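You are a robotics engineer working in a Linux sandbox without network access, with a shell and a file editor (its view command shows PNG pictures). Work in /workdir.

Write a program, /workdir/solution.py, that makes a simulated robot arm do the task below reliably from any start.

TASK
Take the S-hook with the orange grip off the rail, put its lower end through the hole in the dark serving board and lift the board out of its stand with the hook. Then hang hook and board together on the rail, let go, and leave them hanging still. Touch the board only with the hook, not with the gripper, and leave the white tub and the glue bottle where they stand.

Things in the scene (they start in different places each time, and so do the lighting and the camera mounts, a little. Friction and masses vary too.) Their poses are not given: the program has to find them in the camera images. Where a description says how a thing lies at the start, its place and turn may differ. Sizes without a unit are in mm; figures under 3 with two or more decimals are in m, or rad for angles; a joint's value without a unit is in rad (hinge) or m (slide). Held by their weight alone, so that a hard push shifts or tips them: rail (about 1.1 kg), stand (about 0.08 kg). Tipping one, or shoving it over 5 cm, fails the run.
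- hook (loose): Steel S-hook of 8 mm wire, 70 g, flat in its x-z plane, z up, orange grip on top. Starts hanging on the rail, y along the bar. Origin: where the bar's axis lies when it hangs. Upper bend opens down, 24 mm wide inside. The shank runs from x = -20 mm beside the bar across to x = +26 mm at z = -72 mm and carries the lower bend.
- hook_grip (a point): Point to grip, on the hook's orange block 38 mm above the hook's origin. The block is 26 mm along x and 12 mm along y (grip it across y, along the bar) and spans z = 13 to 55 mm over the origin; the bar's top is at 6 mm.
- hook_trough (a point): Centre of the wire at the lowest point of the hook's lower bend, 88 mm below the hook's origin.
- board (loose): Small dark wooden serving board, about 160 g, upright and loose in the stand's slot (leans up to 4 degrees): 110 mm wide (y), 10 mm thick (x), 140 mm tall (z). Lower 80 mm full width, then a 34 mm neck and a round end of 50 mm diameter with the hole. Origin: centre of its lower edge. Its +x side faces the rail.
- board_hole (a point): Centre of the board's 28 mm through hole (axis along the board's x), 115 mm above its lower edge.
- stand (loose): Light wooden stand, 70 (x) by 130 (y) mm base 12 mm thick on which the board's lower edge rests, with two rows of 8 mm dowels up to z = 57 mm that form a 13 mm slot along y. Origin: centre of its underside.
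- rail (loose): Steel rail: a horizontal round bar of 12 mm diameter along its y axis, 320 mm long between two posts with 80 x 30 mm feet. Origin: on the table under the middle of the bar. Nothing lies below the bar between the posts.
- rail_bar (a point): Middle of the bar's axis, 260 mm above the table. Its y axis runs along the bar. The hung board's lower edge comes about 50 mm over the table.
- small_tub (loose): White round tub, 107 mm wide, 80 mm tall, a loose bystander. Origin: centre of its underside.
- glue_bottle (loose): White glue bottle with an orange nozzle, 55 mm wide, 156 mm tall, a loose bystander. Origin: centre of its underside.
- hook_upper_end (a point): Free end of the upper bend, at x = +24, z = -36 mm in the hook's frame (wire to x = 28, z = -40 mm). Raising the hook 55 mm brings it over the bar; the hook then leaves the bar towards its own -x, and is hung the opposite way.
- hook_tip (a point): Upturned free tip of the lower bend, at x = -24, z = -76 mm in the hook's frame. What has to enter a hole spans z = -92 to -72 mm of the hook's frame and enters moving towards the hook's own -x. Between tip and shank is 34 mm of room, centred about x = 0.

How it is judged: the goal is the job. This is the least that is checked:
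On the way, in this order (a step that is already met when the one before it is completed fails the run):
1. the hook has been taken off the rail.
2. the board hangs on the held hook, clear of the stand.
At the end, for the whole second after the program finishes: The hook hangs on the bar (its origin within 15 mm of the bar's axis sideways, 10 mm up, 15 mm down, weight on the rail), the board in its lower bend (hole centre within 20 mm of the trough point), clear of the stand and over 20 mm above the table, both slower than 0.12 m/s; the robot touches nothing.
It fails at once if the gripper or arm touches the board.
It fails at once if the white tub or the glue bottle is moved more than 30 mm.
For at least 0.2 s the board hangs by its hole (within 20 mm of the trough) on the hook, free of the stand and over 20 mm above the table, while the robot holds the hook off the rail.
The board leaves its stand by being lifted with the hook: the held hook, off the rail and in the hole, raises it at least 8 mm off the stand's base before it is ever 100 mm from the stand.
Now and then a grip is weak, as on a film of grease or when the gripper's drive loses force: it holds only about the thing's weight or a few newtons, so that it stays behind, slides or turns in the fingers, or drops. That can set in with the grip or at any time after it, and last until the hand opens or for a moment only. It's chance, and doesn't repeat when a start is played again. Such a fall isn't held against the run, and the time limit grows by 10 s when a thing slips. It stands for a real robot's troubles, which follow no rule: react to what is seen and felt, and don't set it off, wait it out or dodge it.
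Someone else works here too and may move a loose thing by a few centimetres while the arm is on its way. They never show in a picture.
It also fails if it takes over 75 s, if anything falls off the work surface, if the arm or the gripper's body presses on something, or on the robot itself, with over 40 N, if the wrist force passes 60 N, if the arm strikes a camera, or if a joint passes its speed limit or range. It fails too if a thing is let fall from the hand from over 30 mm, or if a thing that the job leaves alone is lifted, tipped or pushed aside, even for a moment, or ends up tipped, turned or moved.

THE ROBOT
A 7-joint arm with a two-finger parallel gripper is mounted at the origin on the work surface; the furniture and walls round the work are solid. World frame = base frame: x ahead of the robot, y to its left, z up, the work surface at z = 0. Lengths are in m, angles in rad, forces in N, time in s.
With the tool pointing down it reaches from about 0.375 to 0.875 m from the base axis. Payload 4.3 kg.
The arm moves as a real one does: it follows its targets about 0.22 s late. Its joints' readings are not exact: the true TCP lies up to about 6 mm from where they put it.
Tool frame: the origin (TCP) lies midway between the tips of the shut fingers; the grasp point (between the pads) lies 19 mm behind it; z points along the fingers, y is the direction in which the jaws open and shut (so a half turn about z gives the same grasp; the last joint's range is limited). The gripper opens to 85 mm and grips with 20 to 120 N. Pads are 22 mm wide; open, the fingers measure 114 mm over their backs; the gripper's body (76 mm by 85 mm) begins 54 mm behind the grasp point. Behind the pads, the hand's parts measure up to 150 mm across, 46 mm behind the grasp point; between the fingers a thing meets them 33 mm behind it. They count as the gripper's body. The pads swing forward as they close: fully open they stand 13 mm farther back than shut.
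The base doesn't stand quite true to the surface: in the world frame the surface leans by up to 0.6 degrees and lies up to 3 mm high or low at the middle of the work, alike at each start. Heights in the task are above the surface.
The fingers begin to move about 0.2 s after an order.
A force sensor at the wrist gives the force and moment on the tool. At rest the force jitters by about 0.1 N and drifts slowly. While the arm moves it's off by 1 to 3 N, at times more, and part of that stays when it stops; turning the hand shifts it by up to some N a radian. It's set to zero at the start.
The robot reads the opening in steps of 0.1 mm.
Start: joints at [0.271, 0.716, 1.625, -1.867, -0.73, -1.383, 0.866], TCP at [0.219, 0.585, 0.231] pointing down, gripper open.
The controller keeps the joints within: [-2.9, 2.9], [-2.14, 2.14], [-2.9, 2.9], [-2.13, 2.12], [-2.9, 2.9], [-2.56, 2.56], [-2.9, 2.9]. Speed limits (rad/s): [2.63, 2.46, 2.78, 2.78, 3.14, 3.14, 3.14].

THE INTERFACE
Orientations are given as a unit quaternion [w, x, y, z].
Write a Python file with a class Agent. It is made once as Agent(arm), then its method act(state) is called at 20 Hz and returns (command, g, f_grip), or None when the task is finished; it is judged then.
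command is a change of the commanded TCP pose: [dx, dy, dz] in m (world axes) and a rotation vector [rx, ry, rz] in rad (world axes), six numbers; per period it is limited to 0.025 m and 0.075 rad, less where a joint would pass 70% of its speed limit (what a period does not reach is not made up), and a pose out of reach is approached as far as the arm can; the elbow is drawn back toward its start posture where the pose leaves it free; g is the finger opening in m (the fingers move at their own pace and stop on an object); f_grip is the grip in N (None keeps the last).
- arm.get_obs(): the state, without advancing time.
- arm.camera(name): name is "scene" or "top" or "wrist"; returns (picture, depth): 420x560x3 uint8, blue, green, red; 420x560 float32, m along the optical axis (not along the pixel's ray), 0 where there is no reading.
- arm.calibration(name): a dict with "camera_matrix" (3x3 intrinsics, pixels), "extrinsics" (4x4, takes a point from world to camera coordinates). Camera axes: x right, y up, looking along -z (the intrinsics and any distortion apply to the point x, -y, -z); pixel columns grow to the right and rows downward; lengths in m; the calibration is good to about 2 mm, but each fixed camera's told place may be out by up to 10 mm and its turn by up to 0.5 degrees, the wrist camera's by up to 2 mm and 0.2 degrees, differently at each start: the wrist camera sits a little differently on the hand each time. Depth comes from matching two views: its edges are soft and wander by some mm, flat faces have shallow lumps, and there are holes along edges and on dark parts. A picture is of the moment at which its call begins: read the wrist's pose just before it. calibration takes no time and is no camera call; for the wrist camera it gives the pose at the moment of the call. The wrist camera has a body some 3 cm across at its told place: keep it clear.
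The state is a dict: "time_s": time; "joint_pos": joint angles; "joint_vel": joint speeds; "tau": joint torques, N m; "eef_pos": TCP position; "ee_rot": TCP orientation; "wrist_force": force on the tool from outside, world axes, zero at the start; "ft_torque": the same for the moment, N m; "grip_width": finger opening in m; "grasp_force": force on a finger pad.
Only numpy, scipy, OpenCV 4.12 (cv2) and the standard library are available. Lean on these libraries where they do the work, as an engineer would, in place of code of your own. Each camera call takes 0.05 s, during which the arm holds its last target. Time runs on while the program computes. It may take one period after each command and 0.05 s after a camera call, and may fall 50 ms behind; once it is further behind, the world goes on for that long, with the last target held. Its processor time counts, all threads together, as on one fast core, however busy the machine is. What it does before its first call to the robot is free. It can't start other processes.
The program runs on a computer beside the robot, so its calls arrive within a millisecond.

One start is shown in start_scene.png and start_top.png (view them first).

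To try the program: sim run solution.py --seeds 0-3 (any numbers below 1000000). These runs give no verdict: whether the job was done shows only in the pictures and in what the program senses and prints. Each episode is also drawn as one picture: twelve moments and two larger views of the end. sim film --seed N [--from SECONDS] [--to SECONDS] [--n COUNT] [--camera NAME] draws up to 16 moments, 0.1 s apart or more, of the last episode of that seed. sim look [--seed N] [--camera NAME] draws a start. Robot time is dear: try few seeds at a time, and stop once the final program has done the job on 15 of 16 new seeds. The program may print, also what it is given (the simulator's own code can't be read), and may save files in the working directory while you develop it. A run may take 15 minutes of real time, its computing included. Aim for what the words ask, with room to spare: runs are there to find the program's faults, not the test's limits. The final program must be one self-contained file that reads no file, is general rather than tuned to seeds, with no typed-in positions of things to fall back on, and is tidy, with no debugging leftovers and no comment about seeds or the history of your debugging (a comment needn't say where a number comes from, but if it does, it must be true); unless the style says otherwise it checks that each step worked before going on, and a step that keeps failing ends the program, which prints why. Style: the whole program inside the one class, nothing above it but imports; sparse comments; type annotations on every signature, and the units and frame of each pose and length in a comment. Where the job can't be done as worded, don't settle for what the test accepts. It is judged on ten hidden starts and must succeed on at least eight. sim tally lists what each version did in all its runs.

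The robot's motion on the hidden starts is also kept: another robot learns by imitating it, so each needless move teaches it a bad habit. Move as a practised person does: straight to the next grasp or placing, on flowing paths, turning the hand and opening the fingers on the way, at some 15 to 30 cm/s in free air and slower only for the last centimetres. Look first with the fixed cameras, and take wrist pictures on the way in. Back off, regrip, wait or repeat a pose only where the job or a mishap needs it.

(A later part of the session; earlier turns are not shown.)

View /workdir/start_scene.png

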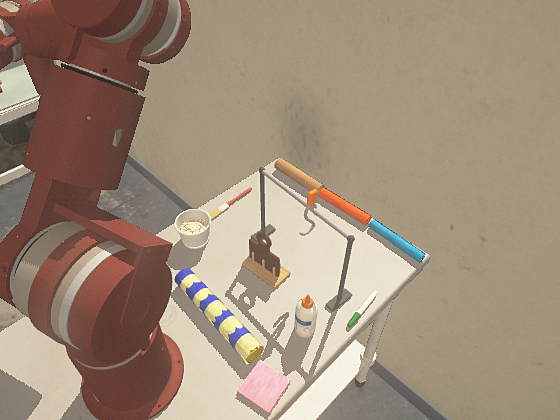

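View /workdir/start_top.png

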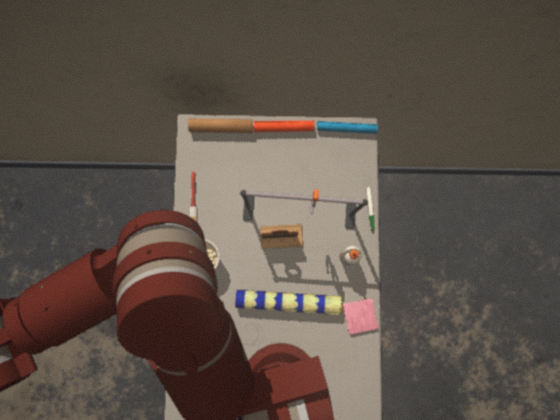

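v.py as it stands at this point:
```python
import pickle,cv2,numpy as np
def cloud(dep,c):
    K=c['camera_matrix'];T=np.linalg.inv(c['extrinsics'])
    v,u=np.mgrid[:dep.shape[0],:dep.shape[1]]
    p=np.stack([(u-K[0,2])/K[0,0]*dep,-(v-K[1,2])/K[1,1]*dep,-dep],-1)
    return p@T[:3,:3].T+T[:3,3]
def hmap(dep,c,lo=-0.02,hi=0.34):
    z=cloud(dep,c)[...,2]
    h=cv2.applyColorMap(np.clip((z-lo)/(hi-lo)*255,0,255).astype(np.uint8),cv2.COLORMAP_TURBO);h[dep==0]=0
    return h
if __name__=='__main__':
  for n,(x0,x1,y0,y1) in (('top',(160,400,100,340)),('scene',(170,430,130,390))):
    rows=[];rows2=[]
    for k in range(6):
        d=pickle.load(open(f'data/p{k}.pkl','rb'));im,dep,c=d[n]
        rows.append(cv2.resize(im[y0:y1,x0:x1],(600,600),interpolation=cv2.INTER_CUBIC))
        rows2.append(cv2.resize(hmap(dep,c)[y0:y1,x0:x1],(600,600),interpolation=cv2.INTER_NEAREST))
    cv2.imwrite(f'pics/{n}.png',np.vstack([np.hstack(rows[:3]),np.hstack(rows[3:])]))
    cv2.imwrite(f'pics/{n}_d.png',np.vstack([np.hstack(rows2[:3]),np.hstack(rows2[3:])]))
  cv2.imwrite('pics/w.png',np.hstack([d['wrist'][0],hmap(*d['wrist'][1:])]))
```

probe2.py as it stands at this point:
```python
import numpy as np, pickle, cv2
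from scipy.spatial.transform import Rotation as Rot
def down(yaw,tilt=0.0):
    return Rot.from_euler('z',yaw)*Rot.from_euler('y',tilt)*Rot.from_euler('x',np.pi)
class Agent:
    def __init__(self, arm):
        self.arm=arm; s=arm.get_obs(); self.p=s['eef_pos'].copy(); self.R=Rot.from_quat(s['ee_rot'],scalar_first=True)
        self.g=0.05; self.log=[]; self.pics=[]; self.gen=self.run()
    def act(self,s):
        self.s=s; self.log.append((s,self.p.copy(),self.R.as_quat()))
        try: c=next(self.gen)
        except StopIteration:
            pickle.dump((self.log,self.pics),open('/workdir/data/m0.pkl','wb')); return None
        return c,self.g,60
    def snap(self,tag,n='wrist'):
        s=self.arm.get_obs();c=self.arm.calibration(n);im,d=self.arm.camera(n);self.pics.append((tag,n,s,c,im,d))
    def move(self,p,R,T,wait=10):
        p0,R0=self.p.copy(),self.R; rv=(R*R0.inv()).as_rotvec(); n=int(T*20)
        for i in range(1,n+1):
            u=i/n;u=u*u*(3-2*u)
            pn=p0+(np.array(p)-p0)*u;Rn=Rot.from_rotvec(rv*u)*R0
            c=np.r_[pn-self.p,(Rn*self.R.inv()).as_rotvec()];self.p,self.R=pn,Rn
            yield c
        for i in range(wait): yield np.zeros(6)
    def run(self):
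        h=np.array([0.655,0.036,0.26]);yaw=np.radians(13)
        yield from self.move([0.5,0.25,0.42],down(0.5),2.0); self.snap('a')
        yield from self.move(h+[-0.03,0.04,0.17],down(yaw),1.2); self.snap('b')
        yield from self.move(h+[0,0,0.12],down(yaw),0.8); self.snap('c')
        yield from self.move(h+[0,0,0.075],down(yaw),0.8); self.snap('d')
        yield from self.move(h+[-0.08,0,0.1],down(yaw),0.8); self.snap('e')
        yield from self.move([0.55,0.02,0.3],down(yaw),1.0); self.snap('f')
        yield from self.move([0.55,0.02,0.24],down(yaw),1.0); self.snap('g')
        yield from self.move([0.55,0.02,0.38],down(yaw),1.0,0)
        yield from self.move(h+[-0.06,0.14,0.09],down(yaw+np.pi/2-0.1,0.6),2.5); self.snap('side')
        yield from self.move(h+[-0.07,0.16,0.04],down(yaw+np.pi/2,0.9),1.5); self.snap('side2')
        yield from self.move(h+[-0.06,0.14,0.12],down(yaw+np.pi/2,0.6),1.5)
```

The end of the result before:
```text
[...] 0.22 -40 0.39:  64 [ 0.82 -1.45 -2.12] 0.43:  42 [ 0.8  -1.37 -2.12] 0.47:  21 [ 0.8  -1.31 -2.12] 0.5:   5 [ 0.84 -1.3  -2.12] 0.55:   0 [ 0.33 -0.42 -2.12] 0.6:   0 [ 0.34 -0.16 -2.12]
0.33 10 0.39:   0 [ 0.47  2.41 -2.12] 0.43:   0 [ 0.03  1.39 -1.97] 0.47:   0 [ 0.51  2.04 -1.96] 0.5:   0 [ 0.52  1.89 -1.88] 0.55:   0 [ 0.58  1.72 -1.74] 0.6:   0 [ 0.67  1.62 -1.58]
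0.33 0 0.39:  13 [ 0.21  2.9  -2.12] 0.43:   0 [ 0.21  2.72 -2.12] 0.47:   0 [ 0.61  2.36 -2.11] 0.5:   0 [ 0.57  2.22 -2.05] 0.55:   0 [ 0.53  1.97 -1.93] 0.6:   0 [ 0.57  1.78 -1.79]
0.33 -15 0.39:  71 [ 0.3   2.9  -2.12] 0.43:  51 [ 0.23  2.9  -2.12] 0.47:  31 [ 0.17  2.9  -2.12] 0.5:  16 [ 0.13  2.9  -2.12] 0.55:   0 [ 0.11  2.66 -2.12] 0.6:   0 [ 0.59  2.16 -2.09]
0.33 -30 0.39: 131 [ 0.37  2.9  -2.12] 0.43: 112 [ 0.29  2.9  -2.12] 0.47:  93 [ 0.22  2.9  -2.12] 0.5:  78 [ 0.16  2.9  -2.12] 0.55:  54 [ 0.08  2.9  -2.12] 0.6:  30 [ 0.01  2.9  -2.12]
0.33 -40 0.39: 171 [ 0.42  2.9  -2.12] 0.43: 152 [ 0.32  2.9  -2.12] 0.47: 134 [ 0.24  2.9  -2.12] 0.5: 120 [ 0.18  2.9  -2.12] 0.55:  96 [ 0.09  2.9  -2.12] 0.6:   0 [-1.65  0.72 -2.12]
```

```bash
cd /workdir; python3 - <<'E'
s=open('probe2.py').read()
s=s[:s.index('    def run(self)')]+'''    def run(self):
        yield from self.move([0.5,0.25,0.40],down(0.5),2.0,0)
        yield from self.move([0.6,0.0,0.35],down(0),1.3,6)
        yield from self.move([0.43,0.03,0.23],down(0),1.3,12)
        yield from self.move([0.385,0.03,0.24],down(0),1.0,10)
        yield from self.move([0.385,0.03,0.33],down(0),0.8,10)
        yield from self.move([0.58,0.0,0.34],down(0),1.3,10)
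        yield from self.move([0.53,0.0,0.235],down(0,-0.45),1.3,14)
        yield from self.move([0.50,0.0,0.24],down(0,-0.35),1.0,6)
        yield from self.move([0.51,0.0,0.33],down(0,0),1.0,12)
'''
open('probe3.py','w').write(s.replace('m0.pkl','m1.pkl'))
E
sim run probe3.py --seeds 22; python3 - <<'E'
import pickle,numpy as np
from scipy.spatial.transform import Rotation as Rot
np.set_printoptions(precision=3,suppress=True,linewidth=180)
log,_=pickle.load(open('/workdir/data/m1.pkl','rb'))
for i in range(64,len(log),3):
    s=log[i][0];c=log[i-4]
    print(round(s['time_s'],2),c[1],((s['eef_pos']-(0.5*c[1]+0.5*log[i-3][1]))*1000).round(1),np.degrees((Rot.from_quat(s['ee_rot'],scalar_first=True)*Rot.from_quat(c[2]).inv()).as_rotvec()).round(1),s['joint_pos'])
E
```

```text
seed 22: ran (16.3 s)
  peaks (forces smoothed over 0.04 s; joint_speed as a share of its limit): {'wrist_N': 1.3, 'joint_speed': 0.69}
seed 22 drawn, picture: /workdir/pics/film_8_22.png
1 run
3.2 [0.586 0.034 0.357] [-4.1  7.2  0.5] [-0.1  0.2  0.4] [-1.05   0.521  1.836 -1.776 -0.501 -1.526  0.776]
3.35 [0.596 0.009 0.352] [-1.5  7.4  1.6] [ 0.2 -0.1  0.4] [-1.06   0.538  1.805 -1.757 -0.522 -1.526  0.78 ]
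3.5 [0.6  0.   0.35] [-0.4  5.   0.9] [ 0.2 -0.1  0.4] [-1.063  0.545  1.793 -1.751 -0.53  -1.526  0.782]
3.65 [0.6  0.   0.35] [0.1 3.6 0.7] [ 0.1 -0.2  0.3] [-1.064  0.545  1.791 -1.751 -0.532 -1.526  0.783]
3.8 [0.6  0.   0.35] [0.3 1.4 0.9] [ 0.  -0.1  0.1] [-1.066  0.545  1.791 -1.751 -0.533 -1.527  0.785]
3.95 [0.594 0.001 0.346] [ 4.8 -2.8  2.3] [ 0.1 -0.3 -0.5] [-1.085  0.54   1.799 -1.772 -0.527 -1.508  0.793]
4.1 [0.577 0.004 0.334] [ 5.  -1.6  2.8] [ 0.1 -0.1 -0.3] [-1.127  0.518  1.836 -1.842 -0.502 -1.459  0.811]
4.25 [0.553 0.008 0.317] [ 7.2 -1.6  4.9] [ 0.  -0.2 -0.2] [-1.186  0.488  1.892 -1.932 -0.472 -1.393  0.838]
4.4 [0.525 0.013 0.297] [ 8.5 -1.3  6.1] [ 0.1 -0.2  0.1] [-1.254  0.453  1.963 -2.033 -0.433 -1.312  0.863]
4.55 [0.496 0.018 0.276] [8.9 3.2 6.3] [0.9 1.  1.8] [-1.293  0.343  1.941 -2.104 -0.319 -1.188  0.761]
4.7 [0.468 0.023 0.257] [20.1 -8.9 12.2] [-0.6  2.   0. ] [-1.201  0.189  1.714 -2.119 -0.202 -1.094  0.614]
4.85 [0.446 0.027 0.242] [ 32.3 -12.4  20.4] [-1.   1.7 -0.4] [-1.008  0.128  1.428 -2.12  -0.152 -1.042  0.507]
5.0 [0.433 0.029 0.232] [33.  -9.3 20.2] [-0.5  1.8 -0.4] [-0.825  0.123  1.193 -2.122 -0.13  -1.012  0.445]
5.15 [0.43 0.03 0.23] [30.3 -6.  18.5] [-0.4  1.8  0.1] [-0.755  0.123  1.111 -2.122 -0.125 -1.001  0.423]
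5.3 [0.43 0.03 0.23] [30.5 -3.4 18.1] [-0.2  1.7  0.5] [-0.747  0.123  1.105 -2.122 -0.122 -0.997  0.415]
5.45 [0.43 0.03 0.23] [29.8 -5.  17.6] [-0.1  1.8  0.3] [-0.746  0.123  1.099 -2.123 -0.121 -0.996  0.413]
5.6 [0.43 0.03 0.23] [29.  -5.1 17.1] [-0.1  1.8  0.3] [-0.742  0.123  1.094 -2.124 -0.12  -0.995  0.412]
5.75 [0.43 0.03 0.23] [28.7 -3.1 16.6] [-0.   1.9  0.6] [-0.733  0.123  1.086 -2.124 -0.117 -0.995  0.407]
5.9 [0.425 0.03  0.231] [29.1 -3.  15.2] [0.1 2.  0.6] [-0.701  0.118  1.042 -2.124 -0.106 -0.994  0.389]
6.05 [0.417 0.03  0.233] [30.  -3.6 15.3] [0.  2.  0.5] [-0.647  0.105  0.969 -2.124 -0.09  -0.993  0.363]
6.2 [0.407 0.03  0.235] [30.9 -3.4 15.6] [-0.   1.9  0.4] [-0.58   0.092  0.883 -2.124 -0.073 -0.993  0.335]
6.35 [0.398 0.03  0.237] [31.6 -3.1 15.7] [-0.   1.8  0.4] [-0.513  0.08   0.798 -2.124 -0.058 -0.993  0.309]
6.5 [0.39  0.03  0.239] [32.1 -2.8 15.8] [0.  1.7 0.4] [-0.459  0.072  0.731 -2.124 -0.048 -0.993  0.291]
6.65 [0.385 0.03  0.24 ] [31.9 -2.3 16.1] [0.  1.6 0.5] [-0.429  0.068  0.696 -2.124 -0.042 -0.993  0.282]
6.8 [0.385 0.03  0.24 ] [30.1 -2.1 16.3] [-0.   1.8  0.6] [-0.424  0.066  0.691 -2.125 -0.041 -0.996  0.279]
6.95 [0.385 0.03  0.24 ] [29.4 -2.7 16.4] [-0.   1.8  0.6] [-0.424  0.066  0.69  -2.125 -0.041 -0.997  0.278]
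7.1 [0.385 0.03  0.24 ] [28.9 -3.7 16.5] [-0.1  1.9  0.5] [-0.424  0.065  0.687 -2.125 -0.041 -0.998  0.278]
7.25 [0.385 0.03  0.241] [25.6 -4.  15.3] [-0.1  2.2  0.6] [-0.424  0.062  0.687 -2.125 -0.037 -1.007  0.274]
7.4 [0.385 0.03  0.254] [23.7 -2.5 12.2] [-0.2  2.5  0.8] [-0.424  0.046  0.685 -2.105 -0.024 -1.044  0.26 ]
7.55 [0.385 0.03  0.277] [27.5 -1.1 12.4] [-0.1  2.   0.9] [-0.43   0.019  0.682 -2.061 -0.007 -1.1    0.24 ]
7.7 [0.385 0.03  0.302] [27.8 -1.2 11.7] [-0.2  1.9  0.8] [-0.438 -0.007  0.678 -2.018  0.01  -1.162  0.221]
7.85 [0.385 0.03  0.322] [28.5 -1.2 12.6] [-0.2  1.7  0.8] [-0.445 -0.026  0.675 -1.981  0.021 -1.211  0.208]
8.0 [0.385 0.03  0.33 ] [29.4 -2.1 15. ] [-0.1  1.6  0.6] [-0.452 -0.033  0.675 -1.963  0.026 -1.233  0.202]
8.15 [0.385 0.03  0.33 ] [27.9 -4.3 15.5] [-0.1  1.9  0.4] [-0.458 -0.033  0.675 -1.962  0.028 -1.238  0.2  ]
8.3 [0.385 0.03  0.33 ] [27.8 -4.  15.5] [-0.1  2.   0.4] [-0.463 -0.033  0.68  -1.962  0.029 -1.24   0.2  ]
8.45 [0.385 0.03  0.33 ] [28.9 -3.1 16.2] [-0.   1.9  0.5] [-0.466 -0.034  0.686 -1.96   0.029 -1.24   0.2  ]
8.6 [0.388 0.029 0.33 ] [27.7 -1.6 17.8] [0.1 1.7 0.5] [-0.471 -0.03   0.692 -1.952  0.028 -1.243  0.202]
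8.75 [0.404 0.027 0.331] [26.3 -2.1 18.6] [-0.2  1.6  0.6] [-0.484 -0.002  0.711 -1.922  0.005 -1.249  0.216]
8.9 [0.429 0.023 0.332] [25.1 -1.8 17. ] [-0.   1.9  0.6] [-0.506  0.051  0.744 -1.873 -0.029 -1.263  0.237]
9.05 [0.46  0.018 0.334] [23.3 -1.5 15.9] [0.  2.  0.6] [-0.537  0.112  0.793 -1.814 -0.074 -1.284  0.267]
9.2 [0.494 0.013 0.336] [22.5 -1.4 15.8] [0.  2.  0.6] [-0.569  0.178  0.852 -1.746 -0.128 -1.314  0.302]
9.35 [0.526 0.008 0.337] [22.7 -1.4 15.6] [0.1 2.  0.6] [-0.595  0.246  0.911 -1.676 -0.187 -1.35   0.338]
9.5 [0.554 0.004 0.339] [23.7 -1.5 15. ] [0.2 2.  0.6] [-0.615  0.309  0.966 -1.613 -0.242 -1.387  0.371]
9.65 [0.573 0.001 0.34 ] [25.7 -1.5 14.6] [0.3 2.  0.6] [-0.632  0.355  1.015 -1.569 -0.286 -1.417  0.397]
9.8 [0.58 0.   0.34] [28.1 -1.9 14.7] [0.3 2.  0.5] [-0.653  0.375  1.056 -1.556 -0.31  -1.432  0.416]
9.95 [0.58 0.   0.34] [30.7 -2.7 18.5] [0.1 1.6 0.4] [-0.676  0.376  1.093 -1.557 -0.323 -1.439  0.432]
10.1 [0.58 0.   0.34] [30.  -3.  19.3] [-0.1  1.6  0.5] [-0.699  0.376  1.128 -1.566 -0.332 -1.443  0.445]
10.25 [0.58 0.   0.34] [28.9 -3.  18.1] [-0.2  1.7  0.5] [-0.721  0.379  1.161 -1.577 -0.34  -1.445  0.458]
10.4 [0.579 0.    0.338] [28.8 -3.4 16. ] [0.  1.8 0.6] [-0.748  0.377  1.191 -1.602 -0.342 -1.426  0.467]
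10.55 [0.575 0.    0.33 ] [31.5 -4.6 15.9] [-0.   1.7  0.7] [-0.79   0.345  1.216 -1.672 -0.337 -1.345  0.468]
10.7 [0.569 0.    0.316] [31.5 -4.  17.9] [-0.1  1.9  0.5] [-0.841  0.284  1.236 -1.776 -0.313 -1.219  0.464]
10.85 [0.561 0.    0.3  ] [31.6 -3.9 19.4] [-0.2  2.   0.6] [-0.889  0.207  1.244 -1.899 -0.281 -1.06   0.449]
11.0 [0.552 0.    0.281] [31.5 -1.6 20. ] [-0.4  2.2  0.9] [-0.908  0.132  1.23  -2.023 -0.248 -0.886  0.43 ]
11.15 [0.544 0.    0.264] [30.  -6.7 21.9] [-0.8  3.2  0.6] [-0.814  0.092  1.086 -2.105 -0.236 -0.748  0.401]
11.3 [0.537 0.    0.249] [33.6 -9.2 27.9] [-0.5  4.1 -0.1] [-0.6    0.1    0.813 -2.121 -0.236 -0.654  0.367]
11.45 [0.532 0.    0.239] [34.3 -7.1 28.5] [-0.3  4.6 -0.1] [-0.382  0.125  0.559 -2.124 -0.235 -0.575  0.337]
11.6 [0.53  0.    0.235] [32.5 -4.3 26. ] [-0.4  4.8  0.2] [-0.274  0.14   0.44  -2.125 -0.231 -0.538  0.323]
11.75 [0.53  0.    0.235] [33.9 -1.  26. ] [-0.3  4.4  0.7] [-0.256  0.142  0.424 -2.125 -0.228 -0.527  0.318]
11.9 [0.53  0.    0.235] [34.3 -2.8 26.2] [-0.2  4.2  0.4] [-0.255  0.142  0.419 -2.125 -0.225 -0.523  0.316]
12.05 [0.53  0.    0.235] [33.8 -4.5 26.2] [-0.2  4.2  0.2] [-0.252  0.142  0.412 -2.125 -0.225 -0.522  0.315]
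12.2 [0.53  0.    0.235] [33.8 -2.6 25.7] [-0.2  4.2  0.4] [-0.248  0.143  0.411 -2.125 -0.224 -0.522  0.314]
12.35 [0.53  0.    0.235] [34.  -1.5 25.3] [-0.1  4.2  0.5] [-0.247  0.143  0.411 -2.125 -0.222 -0.522  0.312]
12.5 [0.527 0.    0.236] [31.7 -1.8 22.3] [-0.1  4.5  0.5] [-0.247  0.143  0.411 -2.125 -0.212 -0.537  0.304]
12.65 [0.522 0.    0.236] [32.3 -1.2 22.1] [-0.1  4.6  0.6] [-0.249  0.141  0.414 -2.115 -0.198 -0.566  0.292]
12.8 [0.515 0.    0.237] [35.4 -0.6 25.1] [-0.1  4.2  0.6] [-0.255  0.135  0.422 -2.102 -0.183 -0.599  0.278]
12.95 [0.508 0.    0.239] [35.6 -1.6 25.8] [-0.1  4.   0.5] [-0.261  0.13   0.427 -2.093 -0.168 -0.632  0.266]
13.1 [0.503 0.    0.239] [35.5 -2.1 25.7] [-0.1  4.   0.4] [-0.265  0.128  0.429 -2.086 -0.158 -0.657  0.258]
13.25 [0.5  0.   0.24] [35.4 -1.8 25.8] [-0.1  4.   0.5] [-0.266  0.127  0.431 -2.081 -0.153 -0.671  0.253]
13.4 [0.5  0.   0.24] [34.5 -1.8 25.7] [-0.1  4.1  0.5] [-0.267  0.127  0.432 -2.081 -0.151 -0.675  0.252]
13.55 [0.5  0.   0.24] [33.8 -1.9 25.7] [-0.1  4.2  0.5] [-0.267  0.127  0.432 -2.08  -0.151 -0.678  0.251]
13.7 [0.5   0.    0.243] [32.  -2.3 26. ] [-0.2  4.6  0.5] [-0.271  0.127  0.437 -2.06  -0.144 -0.714  0.244]
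13.85 [0.502 0.    0.254] [32.1 -2.2 25.7] [-0.3  4.3  0.5] [-0.282  0.136  0.451 -1.999 -0.133 -0.807  0.232]
14.0 [0.504 0.    0.272] [33.  -2.1 24.5] [-0.2  4.   0.4] [-0.305  0.158  0.482 -1.907 -0.125 -0.943  0.225]
14.15 [0.506 0.    0.292] [33.7 -0.3 23.3] [-0.   3.8  0.6] [-0.348  0.188  0.544 -1.807 -0.125 -1.094  0.228]
14.3 [0.508 0.    0.311] [34.2  1.8 23. ] [0.3 3.6 0.6] [-0.398  0.221  0.621 -1.716 -0.132 -1.234  0.244]
14.45 [0.509 0.    0.325] [35.3  1.5 23.8] [0.4 3.4 0.6] [-0.442  0.249  0.693 -1.65  -0.146 -1.336  0.264]
14.6 [0.51 0.   0.33] [35.9  1.5 25.6] [0.5 3.5 0.6] [-0.482  0.26   0.752 -1.627 -0.156 -1.382  0.281]
14.75 [0.51 0.   0.33] [37.   1.2 28.1] [0.6 3.7 0.5] [-0.519  0.261  0.802 -1.627 -0.162 -1.394  0.295]
14.9 [0.51 0.   0.33] [38.1  1.2 28.9] [0.6 3.7 0.5] [-0.555  0.26   0.848 -1.633 -0.168 -1.397  0.307]
```

```bash
cd /workdir; python3 - <<'E'
import pickle,numpy as np
from v import cloud
from scipy.optimize import nnls
np.set_printoptions(precision=3,suppress=True,linewidth=180)
log,pics=pickle.load(open('/workdir/data/m0.pkl','rb'))
t=np.array([l[0]['time_s'] for l in log]);p=np.array([l[0]['eef_pos'] for l in log]);c=np.array([l[1] for l in log])
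# c[i]: command issued before act i
N=10
for ax in range(3):
    A=np.stack([c[N-k:len(c)-k,ax]-c[N:,ax] for k in range(1,N)],1);b=(p-c)[N:,ax]
    h=np.linalg.lstsq(A,b,rcond=None)[0];print(1-h.sum(),h,'lag',(h*np.arange(1,N)).sum(),np.std(A@h-b)*1000)
    for L in (2.5,3,3.3,3.6,4):
        i=np.arange(len(c));m=np.mean([np.interp(i-L+d,i,c[:,ax]) for d in(-1,0,1)],0);print('   ',L,np.std(m-p[:,ax])*1000,end='')
    print()
d=pickle.load(open('data/p0.pkl','rb'))
for n in('scene','top'):
    P=cloud(*d[n][1:]);ok=(d[n][1]>0)&(P[...,0]>0.75)&(abs(P[...,1])<0.2)
    for z in np.arange(0.1,1,0.1):
        m=ok&(abs(P[...,2]-z)<0.05)
        if m.sum():print(n,round(z,1),m.sum(),np.percentile(P[m][:,0],[2,50,98]))
E
```

```text
-0.18103834676789754 [ 0.887 -1.739  2.613 -2.481  3.848 -4.106  4.682 -4.132  1.608] lag 4.122969365270556 0.7611380597739565
    2.5 4.674286982021326    3 3.2522343375773617    3.3 2.4120848379689184    3.6 1.627394046215769    4 0.9455546489234942
-0.3399090489819263 [ 1.219 -2.162  3.408 -3.651  4.899 -5.39   6.572 -5.44   1.884] lag 4.116770127313236 0.9462970737294696
    2.5 5.771592378137591    3 3.9905126290844044    3.3 2.9377859456621893    3.6 1.9391528783666663    4 1.017961475906041
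-0.03169336232441555 [ 0.126 -0.686  2.109 -2.743  4.429 -4.989  6.419 -5.609  1.976] lag 4.164435308894479 0.9295312222369038
    2.5 4.855514391634704    3 3.430746088175817    3.3 2.5938870622832666    3.6 1.8053056522954998    4 1.0392174333282465
scene 0.1 2699 [0.853 0.859 0.866]
scene 0.2 3091 [0.853 0.859 0.865]
scene 0.3 3657 [0.852 0.858 0.864]
scene 0.4 4330 [0.853 0.858 0.865]
scene 0.5 5169 [0.853 0.858 0.864]
scene 0.6 3597 [0.853 0.858 0.865]
top 0.1 1608 [0.787 0.863 0.868]
top 0.2 1921 [0.856 0.862 0.869]
top 0.3 2364 [0.856 0.862 0.869]
top 0.4 2963 [0.855 0.86  0.866]
top 0.5 3842 [0.857 0.861 0.866]
top 0.6 4572 [0.856 0.861 0.865]
```

```bash
cd /workdir; cat > solution.py <<'E'
from collections import deque
from typing import Any, Callable, Generator

import cv2
import numpy as np
from scipy.interpolate import BSpline
from scipy.optimize import least_squares
from scipy.spatial.transform import Rotation


class Agent:
    """Takes the S-hook off the rail, lifts the board with it and hangs both up.

    Lengths are in m, angles in rad, times in s, forces in N. A pose is a 4x4 matrix, in the
    world frame unless said otherwise; a pose vector is x, y, z, roll, pitch, yaw. The hand frame
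    is the tool frame turned half about x, so that its z is up when the fingers point down.
    """

    Steps = Generator[np.ndarray, None, bool]  # yields hand pose vectors, returns success

    PERIOD = 0.05
    LAG = 0.255  # s from sending a target to the arm being there
    FAST, BRISK, SLOW = 0.28, 0.18, 0.06  # m/s
    ACCEL = 0.6  # m/s^2
    GRIP_FORCE = 80.0
    OPEN = 0.045  # m between the pads
    GRIP_HEIGHT = 0.017  # m, TCP over the hook's origin
    HOLE = np.array([0.0, 0.0, 0.115])  # m, board frame
    TIP = np.array([-0.024, 0.0, -0.076])  # m, hook frame
    # Centre line of the wire: (x, z) in m, hook frame.
    WIRE = 1e-3 * np.array([
        (24, -36), (16, -18), (16, -6), (13.9, 2), (8, 7.9), (0, 10), (-8, 7.9), (-13.9, 2),
        (-16, -6), (-16, -18), (-9, -34), (2, -45), (14, -57), (22, -72), (18, -82), (10, -86.5),
        (0, -88), (-10, -86.5), (-18, -82), (-24, -76)])
    # The bar's way out of the upper bend: (x, z) in m, hook frame.
    CHANNEL = 1e-3 * np.array([(0, -10), (0, -21), (8, -35), (16.3, -43.8), (27, -54), (42, -60)])

    def __init__(self, arm: Any) -> None:
        self.arm = arm
        self.state = arm.get_obs()
        self.goal = self._vector(self._hand(self.state))  # where the hand should be
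        self.velocity = np.zeros(6)  # of the goal, per s
        self.sent = deque([np.r_[self.state["time_s"], self.goal]], maxlen=12)  # time, summed commands
        self.lost = np.zeros(6)  # commanded motion that the controller did not carry out
        self.opening = self.OPEN
        self.rays: dict[str, np.ndarray] = {}
        self.bar = np.eye(4)  # middle of the bar's axis, y along it, x away from the robot
        self.hook = np.eye(4)
        self.board = np.eye(4)
        self.held = np.eye(4)  # the hook in the hand frame
        self.grip_pitch = 0.0  # of the hand against the hook
        self.steps = self._job()

    def act(self, state: dict) -> tuple[np.ndarray, float, float] | None:
        self.state = state
        try:
            next(self.steps)
        except StopIteration:
            return None
        except RuntimeError as reason:
            print(f"Stopped: {reason}")
            return None
        return self._command(), self.opening, self.GRIP_FORCE

    # ---- the job

    def _job(self) -> Steps:
        self._survey()
        yield from self._grasp()
        yield from self._unhook()
        yield from self._lift_board()
        yield from self._hang()
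        yield from self._release()
        return True

    def _grasp(self) -> Steps:
        self.held = np.linalg.inv(self._pose(z=self.GRIP_HEIGHT, pitch=self.grip_pitch))
        start = self.goal.copy()

        def route() -> list[np.ndarray]:
            above = self._waypoint(self._pose(z=0.11) @ self.hook, self.FAST)
            rise = np.r_[0.6 * start + 0.4 * above[:6], self.FAST]
            rise[2] = above[2] + 0.02
            return [rise, above,
                    self._waypoint(self._pose(z=0.04) @ self.hook, self.BRISK),
                    self._waypoint(self.hook, self.SLOW)]

        def look() -> bool:
            view = self._view("wrist")
            self._see_bar(view)
            self._see_hanging_hook(view)
            self._see_board(view)
            return True

        yield from self._follow(route, look, stop=True)
        yield from self._wait(0.1)
        self.opening = 0.0
        yield from self._wait(0.65)
        view = self._view("wrist")
        self._see_bar(view)
        self._see_held_hook(view)
        return True

    def _unhook(self) -> Steps:
        hung = self._hand(self.state) @ self.held
        local = np.linalg.inv(self.bar) @ hung
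        seat = self.bar @ self._pose(y=local[1, 3], pitch=self._vector(local)[4])

        def route() -> list[np.ndarray]:
            return [self._waypoint(seat @ self._pose(x=-x, z=-z), self.SLOW) for x, z in self.CHANNEL]

        def look() -> bool:
            view = self._view("wrist")
            self._see_held_hook(view)
            self._see_board(view)
            return True

        yield from self._follow(route, look)
        return True

    def _lift_board(self) -> Steps:
        def approach() -> list[np.ndarray]:
            return [self._threading(self.TIP, 0.034, 0.06, self.FAST),
                    self._threading(self.TIP, 0.030, 0.003, self.BRISK),
                    self._threading(self.TIP, 0.012, 0.002, self.SLOW)]

        def look() -> bool:
            view = self._view("wrist")
            self._see_held_hook(view)
            self._see_bar(view)
            self._see_board(view)
            return True

        yield from self._follow(approach, look)
        trough = np.array([0.0, 0.0, -0.088])
        upright = (self.board[:3, 3] - self._apply(self.board, self.HOLE)) @ self.board[:3, 0]

        def scoop() -> list[np.ndarray]:
            return [self._threading(self.TIP, -0.002, 0.002, self.SLOW),
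                    self._threading(trough, 0.0, -0.002, self.SLOW),
                    self._threading(trough, upright / 2, 0.02, self.SLOW),
                    self._threading(trough, upright, 0.07, self.BRISK)]

        def watch() -> bool:
            view = self._view("wrist")
            self._see_held_hook(view)
            self._see_bar(view)
            return True

        yield from self._follow(scoop, watch)
        return True

    def _hang(self) -> Steps:
        along = np.clip(self._apply(np.linalg.inv(self.bar), self.board[:3, 3])[1], -0.06, 0.06)

        def route() -> list[np.ndarray]:
            seat = self.bar @ self._pose(y=along)
            way = [self._waypoint(seat @ self._pose(x=-x, z=-z), self.SLOW) for x, z in self.CHANNEL[::-1]]
            return [self._waypoint(seat @ self._pose(x=-0.062, z=0.063), self.BRISK), *way,
                    self._waypoint(seat @ self._pose(z=0.0005), self.SLOW)]

        def look() -> bool:
            view = self._view("wrist")
            self._see_held_hook(view)
            self._see_bar(view)
            return True

        yield from self._follow(route, look, stop=True)
        return True

    def _release(self) -> Steps:
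        yield from self._wait(0.15)
        self.opening = self.OPEN
        yield from self._wait(0.4)
        away = np.r_[self.goal + [0, 0, 0.08, 0, 0, 0], self.BRISK]
        yield from self._follow(lambda: [away], lambda: True, stop=True)
        yield from self._wait(0.25)
        self._view("wrist")
        return True

    # ---- planning

    def _waypoint(self, hook: np.ndarray, speed: float) -> np.ndarray:
        """Hand pose vector that puts the held hook at a pose, with the speed (m/s) to reach it at."""
        return np.r_[self._vector(hook @ np.linalg.inv(self.held)), speed]

    def _threading(self, point: np.ndarray, out: float, up: float, speed: float) -> np.ndarray:
        """Waypoint with a point of the hook (m, hook frame) `out` m before and `up` m over the hole."""
        hook = self._pose(yaw=self._vector(self.board)[5])
        place = self._apply(self.board, self.HOLE) + hook[:3, :3] @ [out, 0.0, up]
        hook[:3, 3] = place - hook[:3, :3] @ point
        return self._waypoint(hook, speed)

    # ---- motion

    def _follow(self, route: Callable[[], list[np.ndarray]], look: Callable[[], bool],
                stop: bool = False) -> Steps:
        """Moves along a rounded route, replanned after each look; ends early if a look fails."""
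        weight = np.array([1, 1, 1, 0.25, 0.25, 0.25])  # m of path per m and per rad
        speed = float(np.linalg.norm(self.velocity * weight))
        lead = [self.goal, self.goal + 0.1 * self.velocity] if speed > 0.01 else [self.goal]
        wanted = np.array(route())
        lead = np.array([np.r_[pose, wanted[0, 6]] for pose in lead])
        points = wanted.copy()
        count = len(lead) + len(points)
        degree = min(2, count - 1)
        knots = np.r_[[0] * degree, np.linspace(0, 1, count - degree + 1), [1] * degree]
        grid = np.linspace(0, 1, 240)
        basis = BSpline.design_matrix(grid, knots, degree).toarray()
        step = self.PERIOD * 4 / 3  # three commands and one picture take four periods
        u, tick = 0.0, 0
        while True:
            if tick % 3 == 2:
                if not look():
                    return False
                wanted = np.array(route())
            tick += 1
            points += 0.35 * (wanted - points)
            path = basis @ np.vstack([lead, points])
            moves = np.diff(path[:, :6], axis=0) * weight
            lengths = np.linalg.norm(moves, axis=1) + 1e-9
            s = np.r_[0, np.cumsum(lengths)]
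            bend = np.linalg.norm(np.diff(moves / lengths[:, None], axis=0), axis=1) / lengths[1:]
            cap = np.minimum(path[:, 6] ** 2, self.ACCEL / np.r_[1e-6, bend + 1e-6, 1e-6])
            if stop:
                cap[-1] = 0.0
            cap = np.sqrt(np.minimum.accumulate((cap + 2 * self.ACCEL * s)[::-1])[::-1] - 2 * self.ACCEL * s + 1e-9)
            here = np.interp(u, grid, s)
            speed = min(speed + self.ACCEL * step, max(np.interp(here + speed * step / 2, s, cap), 0.015))
            if abs(self.state["joint_pos"][3]) > 2.07 and np.abs(self.state["joint_vel"]).max() > 0.5:
                speed = min(speed, 0.09)  # elbow at its stop: the arm can only swivel, which is slow
            here += speed * step
            u = np.interp(here, s, grid)
            goal = np.array([np.interp(here, s, path[:, i]) for i in range(6)])
            self.velocity, self.goal = (goal - self.goal) / step, goal
            yield self.goal
            if here + (0.0 if stop else speed * step / 2) >= s[-1]:
                if stop:
                    self.velocity = np.zeros(6)
                return True

    def _wait(self, seconds: float) -> Steps:
        self.velocity = np.zeros(6)
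        for _ in range(round(seconds / self.PERIOD)):
            yield self.goal
        return True

    def _command(self) -> np.ndarray:
        """Change of the commanded TCP pose (m, rad, world axes) that leads to the goal."""
        state = self.arm.get_obs()
        sent = np.array(self.sent)
        times = state["time_s"] - self.LAG + np.array([-0.05, 0.0, 0.05])
        expected = np.array([np.interp(times, sent[:, 0], sent[:, i]).mean() for i in range(1, 7)])
        error = expected - self.lost - self._vector(self._hand(state))
        usual = np.array([0.003] * 3 + [0.01] * 3)
        self.lost += 0.08 * error + 0.25 * (error - np.clip(error, -usual, usual))
        last = sent[-1, 1:]
        change = self.goal + self.lost - last
        change /= max(1.0, np.linalg.norm(change[:3]) / 0.024, np.linalg.norm(change[3:]) / 0.07)
        self.sent.append(np.r_[state["time_s"], last + change])
        turn = Rotation.from_euler("xyz", last[3:] + change[3:]) * Rotation.from_euler("xyz", last[3:]).inv()
        return np.r_[change[:3], turn.as_rotvec()]

    # ---- perception

    def _view(self, camera: str) -> dict[str, np.ndarray]:
        """A picture as points (m, world) with colour classes, and the hand's pose at that moment."""
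        hand = self._hand(self.arm.get_obs())
        calibration = self.arm.calibration(camera)
        image, depth = self.arm.camera(camera)
        if camera not in self.rays:
            k = calibration["camera_matrix"]
            v, u = np.indices(depth.shape)
            self.rays[camera] = np.dstack([(u - k[0, 2]) / k[0, 0], (k[1, 2] - v) / k[1, 1], -np.ones(u.shape)])
        kernel = np.ones((3, 3), np.uint8)
        relief = cv2.dilate(depth, kernel) - cv2.erode(depth, kernel)
        keep = depth > 0
        if camera == "wrist":
            keep &= (relief < 0.012) & (depth < 0.55)
            keep[::2] = keep[:, ::2] = False
        points = self._apply(np.linalg.inv(calibration["extrinsics"]), self.rays[camera][keep] * depth[keep, None])
        hue, saturation, value = cv2.cvtColor(cv2.blur(image, (3, 3)) if camera == "wrist" else image,
                                              cv2.COLOR_BGR2HSV)[keep].T
        raised = points[:, 2] > 0.025
        in_hand = self._apply(np.linalg.inv(hand), points)
        outside = (in_hand[:, 2] < -0.003) | (in_hand[:, 0] > 0.03)  # not on the fingers
        warm = raised & (hue >= 4) & (hue <= 22)
        return {"hand": hand,
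                "all": points,
                "orange": points[warm & (hue >= 7) & (saturation > 160) & (value > 60)],
                "brown": points[warm & outside & (saturation > 65) & (value < 140)],
                "steel": points[raised & outside & (saturation < 65) & (relief[keep] < (0.006 if camera == "wrist" else 1))]}

    def _survey(self) -> None:
        """Finds hook, bar and board roughly with the two fixed cameras."""
        views = [self._view("scene"), self._view("top")]
        everything, orange, brown, steel = (np.vstack([view[key] for view in views])
                                            for key in ("all", "orange", "brown", "steel"))
        orange = orange[(np.abs(orange[:, 2] - 0.29) < 0.04) & (np.hypot(*orange[:, :2].T) > 0.35)]
        orange = self._densest(orange, 0.02)
        if len(orange) < 5:
            raise RuntimeError("the hook's orange grip is not to be seen")
        grip = np.median(orange, axis=0)[:2]

        level = steel[np.abs(steel[:, 2] - 0.26) < 0.025, :2] - grip
        level = level[np.linalg.norm(level, axis=1) < 0.3]

        def on_line(yaw: float) -> np.ndarray:
            return level[np.abs(level @ [np.cos(yaw), np.sin(yaw)]) < 0.015]

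        yaw = max(np.arange(-1.2, 1.2, 0.03),
                  key=lambda a: len(np.unique(np.round(on_line(a) @ [-np.sin(a), np.cos(a)], 2))))
        line = on_line(yaw)
        if len(line) < 20:
            raise RuntimeError("the rail is not to be seen")
        dx, dy, x, y = cv2.fitLine(line.astype(np.float32), cv2.DIST_HUBER, 0.005, 0.01, 0.01).ravel()
        self.bar = self._pose(x + grip[0], y + grip[1], 0.26, yaw=np.arctan(-dx / dy))
        along = self._apply(np.linalg.inv(self.bar), np.c_[line + grip, np.full(len(line), 0.26)])[:, 1]
        self.bar = self.bar @ self._pose(y=np.percentile(along, [1, 99]).mean())
        self.hook = self._pose(*grip, 0.26, yaw=np.arctan(-dx / dy))

        brown = brown[(np.abs(brown[:, 2] - 0.11) < 0.05) & (np.hypot(*brown[:, :2].T) > 0.3)]
        brown = self._densest(brown[self._apply(np.linalg.inv(self.bar), brown)[:, 0] < 0.08], 0.07)
        if len(brown) < 30:
            raise RuntimeError("the board is not to be seen")
        dx, dy, x, y = cv2.fitLine(brown[:, :2].astype(np.float32), cv2.DIST_HUBER, 0.005, 0.01, 0.01).ravel()
        self.board = self._pose(x, y, 0.012, yaw=np.arctan(-dx / dy))

        # A hand that leans outward spares the elbow and shows more of the board, if the wall allows.
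        beyond = everything[(np.abs(everything[:, 2] - 0.55) < 0.2) & (np.abs(everything[:, 1] - grip[1]) < 0.2), 0]
        beyond = beyond[beyond > grip[0]] - grip[0]
        room = np.percentile(beyond, 2) if len(beyond) > 50 else 1.0
        self.grip_pitch = float(np.clip((room - 0.135) / 0.37, 0.0, 0.2))

    def _see_bar(self, view: dict[str, np.ndarray]) -> bool:
        points = view["steel"]
        local = self._apply(np.linalg.inv(self.bar), points)
        hook_y = self._apply(np.linalg.inv(self.bar), self.hook[:3, 3])[1]
        near = (np.abs(local[:, 0]) < 0.06) & (np.abs(local[:, 1]) < 0.22) & (np.abs(local[:, 1] - hook_y) > 0.015)
        top = near & (np.abs(local[:, 2] - 0.004) < 0.016)
        if top.sum() < 120 or np.ptp(np.percentile(local[top, 1], [3, 97])) < 0.07:
            return False
        slope, x = np.polyfit(local[top, 1], local[top, 0], 1)
        guess = self.bar @ self._pose(x=x, z=np.median(local[top, 2]) - 0.005, yaw=-np.arctan(slope))
        bar, share = self._fit(lambda p: np.hypot(p[:, 0], p[:, 2]) - 0.006, points[top], guess,
                               [0.005, 0, 0.005, 0.01, 0, 0.05])
        if share < 0.7:
            return False
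        post = local[near & (np.abs(local[:, 0] - x) < 0.02) & (np.abs(local[:, 2] + 0.06) < 0.035), 1]
        post = post[np.abs(post) > 0.11]
        if len(post) > 15:
            bar = bar @ self._pose(y=np.median(post - np.sign(post) * 0.157))
        self.bar = bar
        return True

    def _see_hanging_hook(self, view: dict[str, np.ndarray]) -> bool:
        local = self._apply(np.linalg.inv(self.bar), view["orange"])
        local = local[(np.abs(local[:, 0]) < 0.03) & (np.abs(local[:, 1]) < 0.2) & (np.abs(local[:, 2] - 0.035) < 0.03)]
        top = local[local[:, 2] > 0.05]
        if len(top) < 40:
            return False
        guess = self.bar @ self._pose(y=np.median(top[:, 1]))
        hook, share = self._fit_hook(view, guess, [0.002, 0.003, 0.002, 0.02, 0.05, 0.05])
        if share < 0.7:
            return False
        local = self._vector(np.linalg.inv(self.bar) @ hook)
        self.hook = self.bar @ self._pose(y=local[1] - 0.035 * local[3], pitch=local[4])
        return True

    def _see_held_hook(self, view: dict[str, np.ndarray]) -> bool:
        hook, share = self._fit_hook(view, view["hand"] @ self.held, [0.003, 0.001, 0.003, 0, 0.05, 0])
        if share < 0.7:
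            return False
        self.hook = hook
        self.held = np.linalg.inv(view["hand"]) @ hook
        return True

    def _fit_hook(self, view: dict[str, np.ndarray], guess: np.ndarray,
                  spread: list[float]) -> tuple[np.ndarray, float]:
        steel = view["steel"]
        off_bar = np.hypot(*self._apply(np.linalg.inv(self.bar), steel)[:, ::2].T) > 0.009
        parts = []
        for points, width in ((view["orange"], 0.012), (steel[off_bar], 0.008)):
            local = np.abs(self._apply(np.linalg.inv(guess), points) - [0, 0, -0.02])
            parts.append(self._thin(points[(local < [0.05, width, 0.09]).all(axis=1)], 200))
        if len(parts[0]) + len(parts[1]) < 80:
            return guess, 0.0
        return self._fit(self._hook_distance, np.vstack(parts), guess, spread)

    def _see_board(self, view: dict[str, np.ndarray]) -> bool:
        local = self._apply(np.linalg.inv(self.board), view["brown"])
        near = (np.abs(local[:, 0]) < 0.06) & (np.abs(local[:, 1]) < 0.11) & (np.abs(local[:, 2] - 0.1) < 0.05)
        if near.sum() < 150:
            return False
        board, share = self._fit(self._board_distance, view["brown"][near], self.board,
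                                 [0.005, 0.005, 0.003, 0, 0.03, 0.05])
        if share < 0.7:
            return False
        self.board = board
        return True

    def _fit(self, distance: Callable[[np.ndarray], np.ndarray], points: np.ndarray, guess: np.ndarray,
             spread: list[float]) -> tuple[np.ndarray, float]:
        """Pose of a shape on points (m, world), and the share of them that lies on it.

        spread: how far the guess may be off (pose vector in the shape's frame); 0 holds that axis.
        """
        local = self._apply(np.linalg.inv(guess), self._thin(points, 400))
        scale = np.diag(spread)[:, np.nonzero(spread)[0]]

        def residual(q: np.ndarray) -> np.ndarray:
            shift = self._pose(*scale @ q)
            return np.r_[distance((local - shift[:3, 3]) @ shift[:3, :3]) / 0.001, q]

        result = least_squares(residual, np.zeros(scale.shape[1]), loss="soft_l1", max_nfev=12, ftol=1e-3)
        return guess @ self._pose(*scale @ result.x), float(np.mean(np.abs(result.fun[:len(local)]) < 2.5))

    def _hook_distance(self, points: np.ndarray) -> np.ndarray:
        """Signed distance (m) of points (m, hook frame) from the hook."""
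        wire = self.WIRE @ [1, 1j]
        offset = (points[:, 0] + 1j * points[:, 2])[:, None] - wire[:-1]
        edges = np.diff(wire)
        in_plane = np.abs(offset - np.clip((offset / edges).real, 0, 1) * edges).min(axis=1)
        block = self._box_distance(points - [0, 0, 0.034], [0.011, 0.004, 0.019]) - 0.002
        return np.minimum(np.hypot(in_plane, points[:, 1]) - 0.004, block)

    def _board_distance(self, points: np.ndarray) -> np.ndarray:
        """Signed distance (m) of points (m, board frame) from the board."""
        face = points[:, 1:]
        radius = np.linalg.norm(face - self.HOLE[1:], axis=1)
        outline = np.minimum.reduce([self._box_distance(face - [0, 0.04], [0.055, 0.04]),
                                     self._box_distance(face - [0, 0.06], [0.017, 0.05]), radius - 0.025])
        excess = np.c_[np.maximum(outline, 0.014 - radius), np.abs(points[:, 0]) - 0.005]
        return np.linalg.norm(np.maximum(excess, 0), axis=1) + np.minimum(excess.max(axis=1), 0)

    # ---- geometry

    @staticmethod
    def _box_distance(points: np.ndarray, half: list[float]) -> np.ndarray:
        excess = np.abs(points) - half
        return np.linalg.norm(np.maximum(excess, 0), axis=1) + np.minimum(excess.max(axis=1), 0)

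    @staticmethod
    def _thin(points: np.ndarray, count: int) -> np.ndarray:
        return points if len(points) <= count else points[np.linspace(0, len(points) - 1, count).astype(int)]

    def _densest(self, points: np.ndarray, radius: float) -> np.ndarray:
        """The largest group of points (m, world) within a horizontal radius (m)."""
        if len(points) == 0:
            return points
        near = np.linalg.norm(self._thin(points, 80)[:, None, :2] - points[:, :2], axis=2) < radius
        centre = points[near[near.sum(axis=1).argmax()], :2].mean(axis=0)
        return points[np.linalg.norm(points[:, :2] - centre, axis=1) < radius]

    @staticmethod
    def _pose(x: float = 0.0, y: float = 0.0, z: float = 0.0,
              roll: float = 0.0, pitch: float = 0.0, yaw: float = 0.0) -> np.ndarray:
        pose = np.eye(4)
        pose[:3, :3] = Rotation.from_euler("xyz", [roll, pitch, yaw]).as_matrix()
        pose[:3, 3] = x, y, z
        return pose

    @staticmethod
    def _vector(pose: np.ndarray) -> np.ndarray:
        return np.r_[pose[:3, 3], Rotation.from_matrix(pose[:3, :3]).as_euler("xyz")]

    @staticmethod
    def _apply(pose: np.ndarray, points: np.ndarray) -> np.ndarray:
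        return points @ pose[:3, :3].T + pose[:3, 3]

    @staticmethod
    def _hand(state: dict) -> np.ndarray:
        pose = np.eye(4)
        pose[:3, :3] = Rotation.from_quat(state["ee_rot"], scalar_first=True).as_matrix() * [1, -1, -1]
        pose[:3, 3] = state["eef_pos"]
        return pose
E
cat > off.py <<'E'
import pickle,time,numpy as np,importlib,sys
from solution import Agent
np.set_printoptions(precision=4,suppress=True,linewidth=200)
class Arm:
    def __init__(s,d): s.d=d
    def get_obs(s): return s.d['state']
    def calibration(s,n): return s.d[n][2]
    def camera(s,n): return s.d[n][:2]
if __name__=='__main__':
  for k in range(6):
    a=Agent(Arm(pickle.load(open(f'data/p{k}.pkl','rb'))));t=time.time();a._survey()
    print(k,round(time.time()-t,3),a._vector(a.bar)[[0,1,5]],a._vector(a.hook)[:2],a._vector(a.board)[[0,1,5]],a.grip_pitch)
  log,pics=pickle.load(open('data/m0.pkl','rb'))
  a=Agent(Arm(pickle.load(open(f'data/p1.pkl','rb'))));a._survey()
  for tag,n,s,c,im,d in pics[:7]:
    a.arm.d={'state':s,'wrist':(im,d,c)};t=time.time();v=a._view('wrist');t1=time.time()
    print(tag,a._see_bar(v),a._vector(a.bar),a._see_hanging_hook(v),a._vector(a.hook),a._see_board(v),a._vector(a.board),a._apply(a.board,a.HOLE),round(t1-t,3),round(time.time()-t1,3))
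E
OMP_NUM_THREADS=1 python3 off.py
```

```text
Traceback (most recent call last):
  File "/workdir/off.py", line 11, in <module>
    a=Agent(Arm(pickle.load(open(f'data/p{k}.pkl','rb'))));t=time.time();a._survey()
                                                                         ~~~~~~~~~^^
  File "/workdir/solution.py", line 315, in _survey
    raise RuntimeError("the rail is not to be seen")
RuntimeError: the rail is not to be seen
```

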